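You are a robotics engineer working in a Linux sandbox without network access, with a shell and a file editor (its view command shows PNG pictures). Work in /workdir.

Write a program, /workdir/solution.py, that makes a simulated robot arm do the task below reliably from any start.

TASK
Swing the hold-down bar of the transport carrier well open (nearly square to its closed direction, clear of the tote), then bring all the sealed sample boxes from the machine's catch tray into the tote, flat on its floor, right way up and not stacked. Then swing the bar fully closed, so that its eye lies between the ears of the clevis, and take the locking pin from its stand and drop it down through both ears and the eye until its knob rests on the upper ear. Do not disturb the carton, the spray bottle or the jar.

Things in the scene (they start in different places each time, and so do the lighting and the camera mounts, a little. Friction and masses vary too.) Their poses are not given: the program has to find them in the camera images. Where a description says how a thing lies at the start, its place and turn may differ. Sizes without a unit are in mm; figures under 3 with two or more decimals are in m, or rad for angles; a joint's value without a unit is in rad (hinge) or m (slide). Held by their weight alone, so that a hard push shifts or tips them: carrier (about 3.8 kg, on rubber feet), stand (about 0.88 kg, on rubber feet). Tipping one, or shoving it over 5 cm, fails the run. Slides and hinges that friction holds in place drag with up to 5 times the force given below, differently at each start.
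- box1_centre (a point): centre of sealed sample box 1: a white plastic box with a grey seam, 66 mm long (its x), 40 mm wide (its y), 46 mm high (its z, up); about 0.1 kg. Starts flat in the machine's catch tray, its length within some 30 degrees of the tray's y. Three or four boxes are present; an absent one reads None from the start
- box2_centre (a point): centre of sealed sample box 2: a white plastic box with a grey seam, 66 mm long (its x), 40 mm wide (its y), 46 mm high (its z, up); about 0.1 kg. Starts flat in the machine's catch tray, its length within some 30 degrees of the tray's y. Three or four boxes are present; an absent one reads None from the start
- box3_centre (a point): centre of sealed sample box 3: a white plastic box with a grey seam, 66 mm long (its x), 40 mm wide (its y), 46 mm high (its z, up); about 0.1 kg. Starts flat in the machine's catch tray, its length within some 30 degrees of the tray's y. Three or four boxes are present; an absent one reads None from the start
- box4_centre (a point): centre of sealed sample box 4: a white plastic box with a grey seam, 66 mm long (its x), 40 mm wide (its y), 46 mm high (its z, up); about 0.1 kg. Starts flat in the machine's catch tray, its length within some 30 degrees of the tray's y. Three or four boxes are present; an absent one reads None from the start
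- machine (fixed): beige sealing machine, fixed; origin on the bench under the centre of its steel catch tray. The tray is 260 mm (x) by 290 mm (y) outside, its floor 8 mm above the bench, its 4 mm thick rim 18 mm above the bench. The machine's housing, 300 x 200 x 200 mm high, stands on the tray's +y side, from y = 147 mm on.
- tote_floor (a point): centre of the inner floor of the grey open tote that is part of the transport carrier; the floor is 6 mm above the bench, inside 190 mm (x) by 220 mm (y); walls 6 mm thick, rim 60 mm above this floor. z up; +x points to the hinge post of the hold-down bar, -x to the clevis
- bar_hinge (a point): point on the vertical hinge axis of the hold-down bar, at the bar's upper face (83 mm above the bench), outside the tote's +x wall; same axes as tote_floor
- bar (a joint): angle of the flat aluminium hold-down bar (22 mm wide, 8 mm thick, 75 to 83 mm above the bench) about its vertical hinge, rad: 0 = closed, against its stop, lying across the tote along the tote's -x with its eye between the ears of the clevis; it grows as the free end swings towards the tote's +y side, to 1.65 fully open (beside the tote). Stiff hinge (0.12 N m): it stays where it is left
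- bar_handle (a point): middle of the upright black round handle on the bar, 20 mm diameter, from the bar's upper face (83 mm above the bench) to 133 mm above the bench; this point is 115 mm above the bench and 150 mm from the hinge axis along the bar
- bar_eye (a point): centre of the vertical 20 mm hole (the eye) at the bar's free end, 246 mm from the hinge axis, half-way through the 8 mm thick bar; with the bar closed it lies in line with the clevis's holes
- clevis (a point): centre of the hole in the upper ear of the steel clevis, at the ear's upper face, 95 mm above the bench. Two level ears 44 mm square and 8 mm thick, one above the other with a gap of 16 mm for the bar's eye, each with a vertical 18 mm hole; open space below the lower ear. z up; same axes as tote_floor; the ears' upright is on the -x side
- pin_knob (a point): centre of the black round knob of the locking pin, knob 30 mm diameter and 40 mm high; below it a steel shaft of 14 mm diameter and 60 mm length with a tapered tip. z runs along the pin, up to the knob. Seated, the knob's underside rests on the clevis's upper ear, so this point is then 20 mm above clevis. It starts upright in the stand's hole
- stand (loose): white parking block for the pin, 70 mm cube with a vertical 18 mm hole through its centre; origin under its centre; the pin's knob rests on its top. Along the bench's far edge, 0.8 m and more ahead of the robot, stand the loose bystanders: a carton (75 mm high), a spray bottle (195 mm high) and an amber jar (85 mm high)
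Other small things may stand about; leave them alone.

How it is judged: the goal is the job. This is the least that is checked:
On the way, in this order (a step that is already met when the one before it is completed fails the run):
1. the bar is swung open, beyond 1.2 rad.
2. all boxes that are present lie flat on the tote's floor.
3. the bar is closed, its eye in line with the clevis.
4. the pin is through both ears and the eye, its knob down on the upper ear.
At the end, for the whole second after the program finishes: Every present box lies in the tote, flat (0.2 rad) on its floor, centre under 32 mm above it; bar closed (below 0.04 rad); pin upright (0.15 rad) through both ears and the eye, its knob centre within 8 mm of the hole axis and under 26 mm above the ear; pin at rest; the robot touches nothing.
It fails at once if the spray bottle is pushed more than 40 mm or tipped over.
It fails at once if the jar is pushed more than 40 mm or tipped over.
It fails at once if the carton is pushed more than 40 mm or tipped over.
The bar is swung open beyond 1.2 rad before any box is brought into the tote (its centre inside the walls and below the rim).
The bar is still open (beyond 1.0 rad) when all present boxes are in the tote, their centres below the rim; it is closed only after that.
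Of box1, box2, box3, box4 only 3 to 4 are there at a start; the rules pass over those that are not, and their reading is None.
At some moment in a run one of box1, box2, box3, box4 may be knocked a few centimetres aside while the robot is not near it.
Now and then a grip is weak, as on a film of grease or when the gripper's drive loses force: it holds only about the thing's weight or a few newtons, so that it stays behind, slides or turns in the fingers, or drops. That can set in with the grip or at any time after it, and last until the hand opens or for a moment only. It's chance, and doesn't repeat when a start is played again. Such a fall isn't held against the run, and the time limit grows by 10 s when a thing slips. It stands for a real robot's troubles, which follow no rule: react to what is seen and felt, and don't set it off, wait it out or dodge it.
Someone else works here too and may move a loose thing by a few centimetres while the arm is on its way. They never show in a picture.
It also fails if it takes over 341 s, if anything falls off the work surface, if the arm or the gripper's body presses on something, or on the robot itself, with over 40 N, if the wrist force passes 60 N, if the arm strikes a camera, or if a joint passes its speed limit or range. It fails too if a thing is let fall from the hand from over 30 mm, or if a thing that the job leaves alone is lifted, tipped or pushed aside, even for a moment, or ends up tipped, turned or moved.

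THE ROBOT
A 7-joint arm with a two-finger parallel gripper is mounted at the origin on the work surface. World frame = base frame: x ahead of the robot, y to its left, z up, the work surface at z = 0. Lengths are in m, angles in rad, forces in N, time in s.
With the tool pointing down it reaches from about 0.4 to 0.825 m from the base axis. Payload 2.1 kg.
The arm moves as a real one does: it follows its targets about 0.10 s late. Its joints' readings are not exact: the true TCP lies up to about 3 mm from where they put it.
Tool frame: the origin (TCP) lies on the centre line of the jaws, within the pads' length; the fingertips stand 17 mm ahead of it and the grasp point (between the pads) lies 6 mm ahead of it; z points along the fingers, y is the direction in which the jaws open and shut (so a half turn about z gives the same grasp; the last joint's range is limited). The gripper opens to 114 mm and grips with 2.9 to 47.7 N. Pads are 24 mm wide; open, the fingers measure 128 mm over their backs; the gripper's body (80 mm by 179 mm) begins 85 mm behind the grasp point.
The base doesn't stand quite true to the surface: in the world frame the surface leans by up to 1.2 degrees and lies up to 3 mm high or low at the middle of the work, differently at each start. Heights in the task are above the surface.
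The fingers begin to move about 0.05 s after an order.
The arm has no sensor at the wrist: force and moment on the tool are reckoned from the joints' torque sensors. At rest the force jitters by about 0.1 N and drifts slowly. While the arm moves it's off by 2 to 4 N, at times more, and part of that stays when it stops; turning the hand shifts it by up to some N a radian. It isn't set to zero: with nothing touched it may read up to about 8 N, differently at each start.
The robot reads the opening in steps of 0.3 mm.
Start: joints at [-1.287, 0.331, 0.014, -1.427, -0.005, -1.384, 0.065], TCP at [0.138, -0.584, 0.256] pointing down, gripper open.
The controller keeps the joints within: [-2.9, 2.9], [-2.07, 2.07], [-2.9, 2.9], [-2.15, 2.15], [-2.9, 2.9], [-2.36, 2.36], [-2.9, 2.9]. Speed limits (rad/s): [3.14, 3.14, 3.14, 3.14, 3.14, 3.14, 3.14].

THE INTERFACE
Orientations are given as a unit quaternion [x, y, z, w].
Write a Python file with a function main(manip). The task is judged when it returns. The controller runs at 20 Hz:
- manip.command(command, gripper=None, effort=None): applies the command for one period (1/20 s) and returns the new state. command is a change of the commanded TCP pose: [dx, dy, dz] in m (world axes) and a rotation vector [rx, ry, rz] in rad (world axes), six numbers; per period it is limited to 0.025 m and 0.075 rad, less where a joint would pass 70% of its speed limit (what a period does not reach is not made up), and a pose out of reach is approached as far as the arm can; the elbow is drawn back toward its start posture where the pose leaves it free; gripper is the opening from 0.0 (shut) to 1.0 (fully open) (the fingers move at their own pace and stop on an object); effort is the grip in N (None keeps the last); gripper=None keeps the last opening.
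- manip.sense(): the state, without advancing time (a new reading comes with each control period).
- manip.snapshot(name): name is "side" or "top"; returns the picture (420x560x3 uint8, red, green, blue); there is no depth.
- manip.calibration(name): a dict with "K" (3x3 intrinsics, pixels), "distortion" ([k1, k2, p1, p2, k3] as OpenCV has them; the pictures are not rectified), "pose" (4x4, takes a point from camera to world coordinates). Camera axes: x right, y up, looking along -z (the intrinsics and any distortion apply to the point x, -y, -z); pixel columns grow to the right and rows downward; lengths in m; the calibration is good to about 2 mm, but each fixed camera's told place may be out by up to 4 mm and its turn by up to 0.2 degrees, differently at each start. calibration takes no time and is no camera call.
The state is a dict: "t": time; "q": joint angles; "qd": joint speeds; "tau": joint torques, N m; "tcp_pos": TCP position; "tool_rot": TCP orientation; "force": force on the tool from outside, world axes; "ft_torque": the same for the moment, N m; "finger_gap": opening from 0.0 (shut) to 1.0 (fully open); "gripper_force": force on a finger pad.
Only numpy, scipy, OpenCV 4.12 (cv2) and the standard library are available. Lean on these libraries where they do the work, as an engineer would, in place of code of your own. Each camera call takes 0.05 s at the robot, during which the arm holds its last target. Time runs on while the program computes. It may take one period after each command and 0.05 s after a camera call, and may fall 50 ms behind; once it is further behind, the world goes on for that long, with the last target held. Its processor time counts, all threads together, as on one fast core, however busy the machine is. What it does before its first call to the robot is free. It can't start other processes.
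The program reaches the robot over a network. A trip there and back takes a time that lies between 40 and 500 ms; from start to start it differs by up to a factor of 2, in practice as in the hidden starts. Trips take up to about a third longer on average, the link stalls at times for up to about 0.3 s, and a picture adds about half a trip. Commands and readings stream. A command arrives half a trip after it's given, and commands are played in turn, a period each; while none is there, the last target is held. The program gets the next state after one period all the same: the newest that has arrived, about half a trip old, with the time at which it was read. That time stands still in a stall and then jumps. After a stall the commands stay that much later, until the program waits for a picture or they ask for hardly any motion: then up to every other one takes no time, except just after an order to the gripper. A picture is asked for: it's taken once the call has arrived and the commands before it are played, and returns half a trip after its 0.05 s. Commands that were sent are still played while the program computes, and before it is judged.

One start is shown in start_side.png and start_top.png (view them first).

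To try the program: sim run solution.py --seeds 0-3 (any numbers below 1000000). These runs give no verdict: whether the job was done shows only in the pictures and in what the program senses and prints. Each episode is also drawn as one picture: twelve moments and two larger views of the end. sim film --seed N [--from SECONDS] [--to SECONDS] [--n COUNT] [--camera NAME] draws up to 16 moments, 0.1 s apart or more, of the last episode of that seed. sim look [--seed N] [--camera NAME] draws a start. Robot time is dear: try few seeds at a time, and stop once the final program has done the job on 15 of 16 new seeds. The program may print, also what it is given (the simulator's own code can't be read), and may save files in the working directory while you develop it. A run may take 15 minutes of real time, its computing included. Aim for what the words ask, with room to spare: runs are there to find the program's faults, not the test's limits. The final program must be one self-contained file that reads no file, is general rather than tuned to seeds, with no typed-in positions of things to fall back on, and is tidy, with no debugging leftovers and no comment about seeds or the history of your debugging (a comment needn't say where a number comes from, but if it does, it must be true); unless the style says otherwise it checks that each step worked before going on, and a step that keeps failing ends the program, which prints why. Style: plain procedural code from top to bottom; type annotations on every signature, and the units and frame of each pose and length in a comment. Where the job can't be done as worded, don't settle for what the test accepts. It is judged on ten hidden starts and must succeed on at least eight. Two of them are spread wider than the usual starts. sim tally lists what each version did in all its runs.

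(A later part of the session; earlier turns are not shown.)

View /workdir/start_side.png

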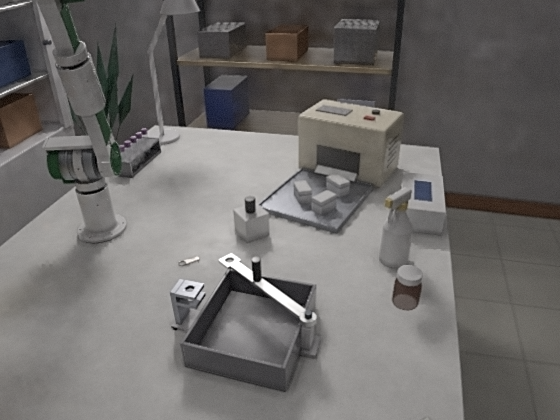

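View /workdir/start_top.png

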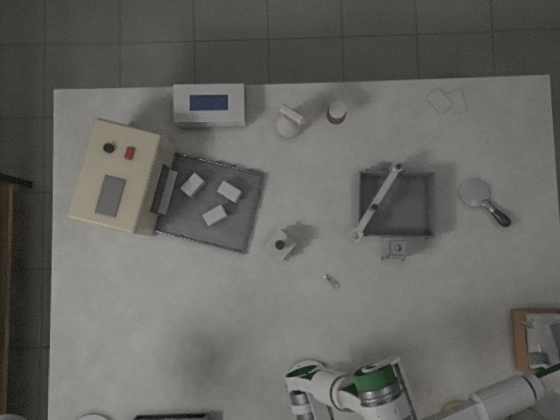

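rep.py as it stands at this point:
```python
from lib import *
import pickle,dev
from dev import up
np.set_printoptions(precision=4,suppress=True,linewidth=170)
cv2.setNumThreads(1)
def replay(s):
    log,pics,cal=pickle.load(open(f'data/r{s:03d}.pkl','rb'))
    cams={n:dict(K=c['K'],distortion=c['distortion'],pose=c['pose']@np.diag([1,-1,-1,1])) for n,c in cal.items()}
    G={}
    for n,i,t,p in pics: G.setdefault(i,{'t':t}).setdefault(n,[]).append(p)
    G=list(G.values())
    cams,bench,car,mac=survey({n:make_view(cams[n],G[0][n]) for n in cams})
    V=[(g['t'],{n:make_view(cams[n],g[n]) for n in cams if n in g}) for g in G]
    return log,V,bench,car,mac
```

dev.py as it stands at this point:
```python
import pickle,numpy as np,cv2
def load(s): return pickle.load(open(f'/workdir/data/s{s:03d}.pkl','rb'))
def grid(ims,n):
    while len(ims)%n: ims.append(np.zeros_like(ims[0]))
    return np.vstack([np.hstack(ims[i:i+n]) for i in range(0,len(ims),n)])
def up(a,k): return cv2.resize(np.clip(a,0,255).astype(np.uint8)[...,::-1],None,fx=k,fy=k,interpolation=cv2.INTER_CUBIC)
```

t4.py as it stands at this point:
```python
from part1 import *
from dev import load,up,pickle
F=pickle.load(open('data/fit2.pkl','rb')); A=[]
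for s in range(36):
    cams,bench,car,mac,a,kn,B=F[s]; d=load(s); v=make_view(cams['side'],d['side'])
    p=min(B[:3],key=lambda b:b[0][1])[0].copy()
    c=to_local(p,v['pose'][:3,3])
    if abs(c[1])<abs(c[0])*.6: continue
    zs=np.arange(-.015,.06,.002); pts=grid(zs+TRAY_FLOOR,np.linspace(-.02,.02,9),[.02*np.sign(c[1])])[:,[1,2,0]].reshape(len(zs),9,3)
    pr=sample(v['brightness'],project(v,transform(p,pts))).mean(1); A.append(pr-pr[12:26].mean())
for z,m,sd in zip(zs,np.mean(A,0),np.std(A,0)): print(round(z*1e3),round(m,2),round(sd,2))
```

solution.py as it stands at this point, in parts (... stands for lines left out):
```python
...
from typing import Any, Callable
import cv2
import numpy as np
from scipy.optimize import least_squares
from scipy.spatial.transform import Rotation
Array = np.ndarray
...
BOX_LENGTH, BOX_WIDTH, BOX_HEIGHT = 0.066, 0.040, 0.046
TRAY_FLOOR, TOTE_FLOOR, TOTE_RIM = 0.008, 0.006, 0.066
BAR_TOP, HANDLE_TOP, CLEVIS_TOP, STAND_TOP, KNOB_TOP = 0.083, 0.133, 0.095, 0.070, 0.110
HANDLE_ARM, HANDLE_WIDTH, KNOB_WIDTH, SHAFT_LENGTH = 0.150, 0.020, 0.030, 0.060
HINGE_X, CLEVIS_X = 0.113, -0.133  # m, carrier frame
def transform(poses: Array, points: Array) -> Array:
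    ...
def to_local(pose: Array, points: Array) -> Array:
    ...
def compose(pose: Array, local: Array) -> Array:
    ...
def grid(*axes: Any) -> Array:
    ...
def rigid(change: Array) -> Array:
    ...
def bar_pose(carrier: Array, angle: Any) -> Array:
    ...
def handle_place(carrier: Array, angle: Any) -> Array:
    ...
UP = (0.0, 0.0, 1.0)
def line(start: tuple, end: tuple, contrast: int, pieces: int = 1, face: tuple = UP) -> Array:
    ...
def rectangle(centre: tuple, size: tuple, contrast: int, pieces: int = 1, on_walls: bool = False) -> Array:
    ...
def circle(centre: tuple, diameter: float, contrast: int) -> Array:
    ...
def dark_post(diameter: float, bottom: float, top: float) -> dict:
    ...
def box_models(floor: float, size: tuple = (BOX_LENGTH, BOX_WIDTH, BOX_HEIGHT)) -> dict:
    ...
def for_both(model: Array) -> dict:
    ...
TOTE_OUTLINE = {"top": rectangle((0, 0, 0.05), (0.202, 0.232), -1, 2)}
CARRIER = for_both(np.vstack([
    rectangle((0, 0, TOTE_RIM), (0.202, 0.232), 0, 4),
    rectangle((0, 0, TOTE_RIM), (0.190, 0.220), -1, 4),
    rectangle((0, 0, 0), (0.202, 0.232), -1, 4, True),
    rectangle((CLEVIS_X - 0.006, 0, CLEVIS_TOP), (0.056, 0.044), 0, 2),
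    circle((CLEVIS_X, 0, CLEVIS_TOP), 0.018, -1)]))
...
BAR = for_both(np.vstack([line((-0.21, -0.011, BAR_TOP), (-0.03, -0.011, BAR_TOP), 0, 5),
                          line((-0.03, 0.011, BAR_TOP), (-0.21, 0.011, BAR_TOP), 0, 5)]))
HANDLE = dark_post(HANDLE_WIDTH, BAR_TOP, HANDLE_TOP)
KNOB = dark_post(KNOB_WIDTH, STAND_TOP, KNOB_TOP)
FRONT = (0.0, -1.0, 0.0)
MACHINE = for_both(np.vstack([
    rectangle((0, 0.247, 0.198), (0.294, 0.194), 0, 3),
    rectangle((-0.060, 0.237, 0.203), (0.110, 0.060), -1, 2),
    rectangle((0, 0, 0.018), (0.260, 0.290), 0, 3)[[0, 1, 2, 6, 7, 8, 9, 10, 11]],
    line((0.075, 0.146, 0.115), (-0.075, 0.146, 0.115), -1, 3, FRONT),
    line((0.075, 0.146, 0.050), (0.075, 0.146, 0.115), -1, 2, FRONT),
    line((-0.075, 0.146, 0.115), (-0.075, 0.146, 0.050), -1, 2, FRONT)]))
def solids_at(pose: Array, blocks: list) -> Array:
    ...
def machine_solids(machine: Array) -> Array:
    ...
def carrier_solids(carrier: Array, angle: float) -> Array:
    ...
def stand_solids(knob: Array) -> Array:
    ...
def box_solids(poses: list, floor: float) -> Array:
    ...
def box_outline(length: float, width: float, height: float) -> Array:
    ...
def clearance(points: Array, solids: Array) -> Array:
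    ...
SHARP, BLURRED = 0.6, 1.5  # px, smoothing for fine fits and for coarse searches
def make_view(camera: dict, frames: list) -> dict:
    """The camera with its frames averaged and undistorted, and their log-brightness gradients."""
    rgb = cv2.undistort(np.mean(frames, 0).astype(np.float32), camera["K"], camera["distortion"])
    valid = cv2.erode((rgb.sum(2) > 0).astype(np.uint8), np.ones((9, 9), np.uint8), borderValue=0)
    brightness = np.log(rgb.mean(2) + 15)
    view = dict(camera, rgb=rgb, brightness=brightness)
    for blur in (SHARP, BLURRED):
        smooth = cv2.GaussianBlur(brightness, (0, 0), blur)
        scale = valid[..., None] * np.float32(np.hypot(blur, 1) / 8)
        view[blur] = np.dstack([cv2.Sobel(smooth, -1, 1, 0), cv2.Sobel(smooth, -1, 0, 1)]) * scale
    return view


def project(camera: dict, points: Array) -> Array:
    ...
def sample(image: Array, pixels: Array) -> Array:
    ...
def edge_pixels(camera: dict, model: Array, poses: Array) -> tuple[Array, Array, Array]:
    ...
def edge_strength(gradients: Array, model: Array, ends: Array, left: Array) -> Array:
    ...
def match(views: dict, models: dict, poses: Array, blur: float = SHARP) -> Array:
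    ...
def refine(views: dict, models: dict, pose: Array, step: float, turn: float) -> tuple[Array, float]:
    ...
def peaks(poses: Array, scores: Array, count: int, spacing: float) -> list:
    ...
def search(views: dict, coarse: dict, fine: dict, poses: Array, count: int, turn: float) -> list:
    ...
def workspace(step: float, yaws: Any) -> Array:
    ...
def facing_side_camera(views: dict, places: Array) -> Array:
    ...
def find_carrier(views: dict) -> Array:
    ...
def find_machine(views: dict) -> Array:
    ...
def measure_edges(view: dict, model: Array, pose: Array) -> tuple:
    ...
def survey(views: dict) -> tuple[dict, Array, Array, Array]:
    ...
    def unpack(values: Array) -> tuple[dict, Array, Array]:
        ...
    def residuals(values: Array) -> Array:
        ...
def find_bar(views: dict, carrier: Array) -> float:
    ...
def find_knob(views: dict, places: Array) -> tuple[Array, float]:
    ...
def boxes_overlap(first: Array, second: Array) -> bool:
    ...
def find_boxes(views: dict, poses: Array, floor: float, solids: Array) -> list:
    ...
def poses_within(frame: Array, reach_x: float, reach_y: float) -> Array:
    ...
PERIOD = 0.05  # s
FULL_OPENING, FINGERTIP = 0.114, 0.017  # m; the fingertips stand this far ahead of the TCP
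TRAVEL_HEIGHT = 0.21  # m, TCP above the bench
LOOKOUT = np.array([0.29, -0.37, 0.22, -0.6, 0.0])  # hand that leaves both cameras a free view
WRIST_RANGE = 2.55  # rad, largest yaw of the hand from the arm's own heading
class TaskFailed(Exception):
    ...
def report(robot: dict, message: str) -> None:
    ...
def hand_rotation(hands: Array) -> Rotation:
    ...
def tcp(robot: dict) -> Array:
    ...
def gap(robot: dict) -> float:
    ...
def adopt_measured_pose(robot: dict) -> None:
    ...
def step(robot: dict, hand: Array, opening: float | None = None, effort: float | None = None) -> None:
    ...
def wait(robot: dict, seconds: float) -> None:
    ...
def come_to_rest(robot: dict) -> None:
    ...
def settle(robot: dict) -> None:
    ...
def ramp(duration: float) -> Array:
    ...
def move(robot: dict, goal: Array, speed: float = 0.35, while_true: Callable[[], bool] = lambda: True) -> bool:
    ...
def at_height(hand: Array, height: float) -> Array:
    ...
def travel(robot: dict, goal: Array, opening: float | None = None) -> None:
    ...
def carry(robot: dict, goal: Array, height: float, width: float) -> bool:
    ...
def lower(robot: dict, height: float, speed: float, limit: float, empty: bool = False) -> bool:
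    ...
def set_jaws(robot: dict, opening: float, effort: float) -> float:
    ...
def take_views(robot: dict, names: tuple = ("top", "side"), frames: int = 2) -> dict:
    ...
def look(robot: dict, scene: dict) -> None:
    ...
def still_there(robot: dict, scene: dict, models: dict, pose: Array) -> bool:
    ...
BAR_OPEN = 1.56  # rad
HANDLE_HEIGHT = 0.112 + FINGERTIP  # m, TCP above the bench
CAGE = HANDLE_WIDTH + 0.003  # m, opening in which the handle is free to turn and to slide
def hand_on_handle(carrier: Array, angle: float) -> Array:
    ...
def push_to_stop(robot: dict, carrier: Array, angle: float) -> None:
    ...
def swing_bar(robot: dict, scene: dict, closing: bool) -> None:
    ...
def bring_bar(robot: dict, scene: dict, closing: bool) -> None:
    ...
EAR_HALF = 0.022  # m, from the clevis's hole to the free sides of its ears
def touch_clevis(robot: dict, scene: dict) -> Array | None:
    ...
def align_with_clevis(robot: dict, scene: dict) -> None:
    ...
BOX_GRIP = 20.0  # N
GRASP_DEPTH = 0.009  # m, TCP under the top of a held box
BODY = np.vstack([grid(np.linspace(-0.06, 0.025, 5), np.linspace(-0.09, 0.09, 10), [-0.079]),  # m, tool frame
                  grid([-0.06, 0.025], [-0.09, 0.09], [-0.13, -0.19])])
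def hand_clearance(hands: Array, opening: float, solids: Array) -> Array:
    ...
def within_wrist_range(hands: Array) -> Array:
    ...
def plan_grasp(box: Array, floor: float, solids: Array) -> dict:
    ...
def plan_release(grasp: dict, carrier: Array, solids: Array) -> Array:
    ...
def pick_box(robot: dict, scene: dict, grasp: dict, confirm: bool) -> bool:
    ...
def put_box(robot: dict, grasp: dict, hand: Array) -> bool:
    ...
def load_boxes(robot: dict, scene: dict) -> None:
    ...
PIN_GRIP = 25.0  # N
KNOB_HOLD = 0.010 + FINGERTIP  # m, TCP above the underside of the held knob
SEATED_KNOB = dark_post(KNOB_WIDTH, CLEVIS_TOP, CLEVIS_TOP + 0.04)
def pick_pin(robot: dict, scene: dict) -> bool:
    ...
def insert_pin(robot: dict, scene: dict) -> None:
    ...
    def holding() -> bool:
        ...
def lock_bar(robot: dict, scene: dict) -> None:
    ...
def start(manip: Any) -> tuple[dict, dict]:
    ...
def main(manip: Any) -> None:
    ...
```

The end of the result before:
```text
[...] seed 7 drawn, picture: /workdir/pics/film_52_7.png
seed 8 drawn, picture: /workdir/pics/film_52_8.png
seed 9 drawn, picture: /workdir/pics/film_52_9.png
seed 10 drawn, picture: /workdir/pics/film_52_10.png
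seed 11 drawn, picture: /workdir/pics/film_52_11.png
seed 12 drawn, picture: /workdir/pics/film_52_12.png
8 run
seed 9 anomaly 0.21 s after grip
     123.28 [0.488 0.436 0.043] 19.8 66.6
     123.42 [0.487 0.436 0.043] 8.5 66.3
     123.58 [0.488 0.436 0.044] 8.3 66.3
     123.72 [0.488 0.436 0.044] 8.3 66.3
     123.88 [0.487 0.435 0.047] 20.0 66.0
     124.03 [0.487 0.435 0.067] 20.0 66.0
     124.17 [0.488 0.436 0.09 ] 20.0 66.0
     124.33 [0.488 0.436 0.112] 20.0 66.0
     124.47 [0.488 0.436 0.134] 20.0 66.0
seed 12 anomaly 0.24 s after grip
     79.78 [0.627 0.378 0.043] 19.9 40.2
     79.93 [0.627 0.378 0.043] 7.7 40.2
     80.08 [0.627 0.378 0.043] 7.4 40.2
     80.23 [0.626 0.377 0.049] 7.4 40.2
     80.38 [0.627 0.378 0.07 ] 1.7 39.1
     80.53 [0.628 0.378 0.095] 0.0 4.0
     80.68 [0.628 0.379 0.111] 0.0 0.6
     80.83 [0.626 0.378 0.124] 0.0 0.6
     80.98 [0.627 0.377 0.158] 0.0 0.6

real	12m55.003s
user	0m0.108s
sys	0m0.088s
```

```bash
cd /workdir; cat > t6.py <<'E'
from rep import *
from dev import load
from multiprocessing import Pool
def job(s):
    if s>=100:
        s-=100; cams,bench,car,mac,a,kn,B=pickle.load(open('data/fit2.pkl','rb'))[s]; d=load(s); VV=[{n:make_view(cams[n],d[n]) for n in cams}]
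    else:
        log,VV,bench,car,mac=replay(s); VV=[v for t,v in VV if 'top' in v][2:-2]
    out=[];seen=[]
    for V in VV[::-1]:
        for p,sc in find_boxes(V,poses_within(mac,.11,.125),TRAY_FLOOR,machine_solids(mac)):
            if sc>.29 and not any(np.linalg.norm(p[:2]-q[:2])<.005 for q in seen):
                seen.append(p); out.append((s,sc,p,to_local(mac,p),{n:{k:v[k] for k in('K','pose','brightness')} for n,v in V.items()}))
    return out
if __name__=='__main__':
    R=sum(Pool(4).map(job,list(range(13))+list(range(113,136))),[])
    pickle.dump([r for r in R if r[1]<.6],open('data/cand.pkl','wb'))
E
OMP_NUM_THREADS=1 OPENBLAS_NUM_THREADS=1 python3 t6.py; cat > t7.py <<'E'
from rep import *
R=pickle.load(open('data/cand.pkl','rb'))
for s,sc,p,loc,V in sorted(R,key=lambda r:-r[1]):
    z=TRAY_FLOOR+BOX_HEIGHT
    def ring(n,l,w,h): return sample(cv2.GaussianBlur(V[n]['brightness'],(0,0),.6),project(V[n],transform(p,(lambda m:(m[:,:3]+m[:,3:6])/2)(rectangle((0,0,h),(l,w),0,6))))[None])[0].reshape(4,6)
    c=(ring('top',.054,.028,z)-ring('top',.078,.052,z))[:,1:5].mean(1)
    ray=to_local(p,V['side']['pose'][:3,3]); w=np.maximum([ray[0]*.04,ray[1]*.066,-ray[0]*.04,-ray[1]*.066],0); w/=w.sum()
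    r=[ring('side',.066,.04,TRAY_FLOOR+h)[:,1:5].mean(1)@w for h in(.026,.034,.042)]
    print(s,round(sc,2),loc.round(3),np.sort(c).round(2),'seam',round(r[0]-r[1],2),round(r[2]-r[1],2))
E
python3 t7.py
```

```text
14 0.6 [0.053 0.02 ] [0.11 0.23 0.52 0.6 ] seam 0.08 0.18
11 0.6 [-0.001  0.033] [0.3  0.33 0.52 0.52] seam 0.06 0.09
24 0.6 [-0.05  -0.045] [0.09 0.1  0.52 0.61] seam 0.1 0.13
22 0.6 [0.026 0.075] [0.42 0.42 0.52 0.52] seam 0.07 0.11
35 0.6 [-0.073  0.066] [0.36 0.37 0.38 0.41] seam 0.09 0.15
27 0.59 [0.064 0.07 ] [0.36 0.39 0.41 0.57] seam 0.09 0.1
2 0.59 [0.047 0.068] [0.43 0.47 0.52 0.62] seam 0.11 0.11
29 0.59 [-0.053  0.039] [0.23 0.35 0.41 0.46] seam 0.05 0.09
13 0.59 [-0.038 -0.077] [0.19 0.21 0.35 0.56] seam 0.09 0.15
28 0.59 [-0.059 -0.049] [0.27 0.29 0.36 0.41] seam 0.09 0.11
31 0.59 [-0.055  0.055] [0.23 0.27 0.3  0.3 ] seam 0.11 0.14
3 0.58 [-0.043  0.078] [0.39 0.44 0.46 0.57] seam 0.1 0.15
28 0.58 [-0.06   0.042] [0.22 0.27 0.32 0.35] seam 0.1 0.1
8 0.58 [-0.057  0.066] [0.25 0.31 0.35 0.39] seam 0.06 0.06
15 0.58 [ 0.061 -0.072] [0.1  0.13 0.23 0.52] seam 0.12 0.14
15 0.58 [0.047 0.067] [0.22 0.26 0.34 0.39] seam 0.11 0.11
20 0.58 [-0.047  0.056] [0.29 0.31 0.34 0.34] seam 0.1 0.14
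33 0.57 [-0.054  0.083] [0.19 0.21 0.34 0.79] seam 0.08 0.08
9 0.57 [-0.053  0.04 ] [0.34 0.52 0.57 0.67] seam 0.05 -0.02
21 0.57 [0.029 0.072] [0.24 0.25 0.27 0.38] seam 0.08 0.14
32 0.57 [ 0.06 -0.07] [0.1  0.12 0.57 0.58] seam 0.07 0.1
24 0.57 [ 0.044 -0.06 ] [0.08 0.11 0.43 0.62] seam 0.1 0.09
9 0.56 [-0.038 -0.07 ] [0.19 0.32 0.57 0.57] seam 0.04 0.15
32 0.56 [-0.036 -0.076] [0.05 0.07 0.49 0.67] seam 0.08 0.14
25 0.56 [-0.038  0.061] [0.3  0.31 0.33 0.33] seam 0.06 0.09
20 0.56 [0.053 0.051] [0.3  0.31 0.36 0.38] seam 0.08 0.13
19 0.56 [0.047 0.083] [0.2  0.32 0.33 0.47] seam 0.08 0.08
8 0.54 [0.023 0.055] [0.28 0.31 0.31 0.38] seam 0.05 -0.13
23 0.54 [-0.053 -0.05 ] [0.08 0.11 0.17 0.61] seam 0.14 0.16
28 0.54 [0.027 0.067] [0.28 0.28 0.31 0.37] seam 0.03 0.08
21 0.53 [-0.033 -0.065] [0.09 0.11 0.27 0.47] seam 0.06 0.14
0 0.52 [0.031 0.039] [0.28 0.29 0.34 0.38] seam 0.12 0.1
31 0.49 [0.047 0.058] [0.22 0.25 0.29 0.3 ] seam 0.07 0.14
9 0.47 [0.044 0.081] [0.05 0.35 0.43 0.59] seam 0.07 0.08
32 0.43 [ 0.015 -0.117] [-0.04  0.02  0.27  0.33] seam 0.1 0.12
5 0.42 [-0.044  0.001] [-0.62  0.01  0.01  0.04] seam 0.28 0.23
1 0.41 [-0.107 -0.114] [0.   0.18 0.19 0.31] seam 0.0 0.11
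25 0.41 [0.054 0.069] [0.   0.21 0.3  0.33] seam 0.1 0.08
15 0.41 [ 0.081 -0.127] [-0.01  0.16  0.17  0.28] seam 0.3 0.02
11 0.38 [0.064 0.066] [0.07 0.2  0.36 0.37] seam 0.05 0.08
1 0.38 [0.08  0.095] [0.01 0.12 0.22 0.53] seam 0.21 0.23
9 0.38 [0.033 0.087] [-0.16 -0.09  0.02  0.14] seam 0.14 0.19
1 0.38 [0.075 0.097] [-0.    0.02  0.25  0.26] seam 0.22 0.28
7 0.37 [-0.028  0.094] [-0.32 -0.03  0.02  0.18] seam 0.15 0.11
12 0.37 [ 0.104 -0.008] [-0.38 -0.28 -0.06  0.13] seam 0.1 0.07
11 0.36 [0.07  0.063] [-0.13  0.23  0.3   0.3 ] seam 0.03 0.05
9 0.36 [-0.023 -0.128] [-0.51 -0.39  0.14  0.27] seam 0.15 0.04
5 0.36 [0.094 0.11 ] [-0.32  0.01  0.13  0.2 ] seam 0.14 0.06
5 0.36 [0.04  0.093] [-0.2  -0.15 -0.08  0.05] seam 0.17 0.26
6 0.36 [0.05  0.091] [-0.24 -0.08 -0.01  0.04] seam 0.12 0.32
12 0.35 [0.059 0.095] [-0.14 -0.07 -0.03  0.17] seam 0.07 0.25
7 0.35 [-0.101  0.107] [-0.37 -0.06 -0.01  0.39] seam 0.35 0.16
15 0.35 [-0.107 -0.113] [0.02 0.14 0.16 0.28] seam -0.02 0.16
30 0.35 [0.083 0.091] [-0.02  0.01  0.15  0.28] seam 0.18 0.12
0 0.34 [-0.103  0.103] [-0.19 -0.07  0.01  0.31] seam 0.26 0.22
9 0.34 [-0.033  0.087] [-0.05 -0.01  0.01  0.05] seam 0.09 0.13
5 0.34 [-0.048  0.098] [-0.02 -0.02 -0.01  0.29] seam 0.08 0.32
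6 0.34 [0.069 0.092] [-0.07 -0.04 -0.02  0.13] seam 0.1 0.15
5 0.34 [0.081 0.093] [-0.02  0.06  0.14  0.27] seam 0.16 -0.03
1 0.33 [-0.041  0.098] [-0.2  -0.08 -0.06  0.07] seam -0.02 0.24
0 0.33 [0.096 0.1  ] [-0.27 -0.01  0.07  0.24] seam 0.09 -0.38
9 0.33 [0.101 0.095] [-0.1   0.05  0.15  0.35] seam 0.12 0.04
6 0.33 [0.012 0.085] [-0.11 -0.04 -0.03 -0.02] seam 0.21 0.13
4 0.32 [-0.02   0.088] [-0.05 -0.03  0.01  0.01] seam 0.14 0.02
13 0.32 [ 0.088 -0.011] [-0.15 -0.14 -0.14  0.19] seam -0.02 0.11
4 0.31 [0.045 0.091] [-0.06 -0.02  0.01  0.01] seam 0.17 0.07
2 0.31 [-0.103  0.117] [-0.52 -0.29 -0.08 -0.04] seam 0.11 0.17
12 0.31 [0.047 0.091] [-0.12 -0.11 -0.01  0.05] seam 0.08 0.04
1 0.31 [-0.044  0.092] [-0.12 -0.08 -0.08  0.05] seam 0.1 0.12
12 0.31 [0.032 0.081] [-0.28  0.03  0.05  0.15] seam 0.1 -0.14
3 0.3 [0.087 0.092] [-0.04  0.05  0.06  0.11] seam 0.33 -0.14
0 0.3 [-0.045  0.089] [-0.07 -0.03  0.02  0.03] seam 0.28 0.05
3 0.3 [-0.1   0.11] [-0.33 -0.08 -0.03  0.2 ] seam 0.16 0.11
0 0.3 [-0.09   0.102] [-0.06 -0.02  0.14  0.24] seam 0.17 0.13
0 0.3 [0.09  0.096] [-0.08 -0.02  0.02  0.18] seam 0.36 -0.02
3 0.3 [-0.015  0.092] [-0.05 -0.05 -0.01  0.05] seam 0.31 -0.07
12 0.29 [0.101 0.079] [-0.1  -0.02  0.02  0.18] seam 0.12 -0.01
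7 0.29 [0.078 0.095] [-0.    0.02  0.1   0.26] seam 0.2 -0.04
9 0.29 [0.102 0.078] [-0.34  0.07  0.14  0.39] seam 0.12 -0.08
```

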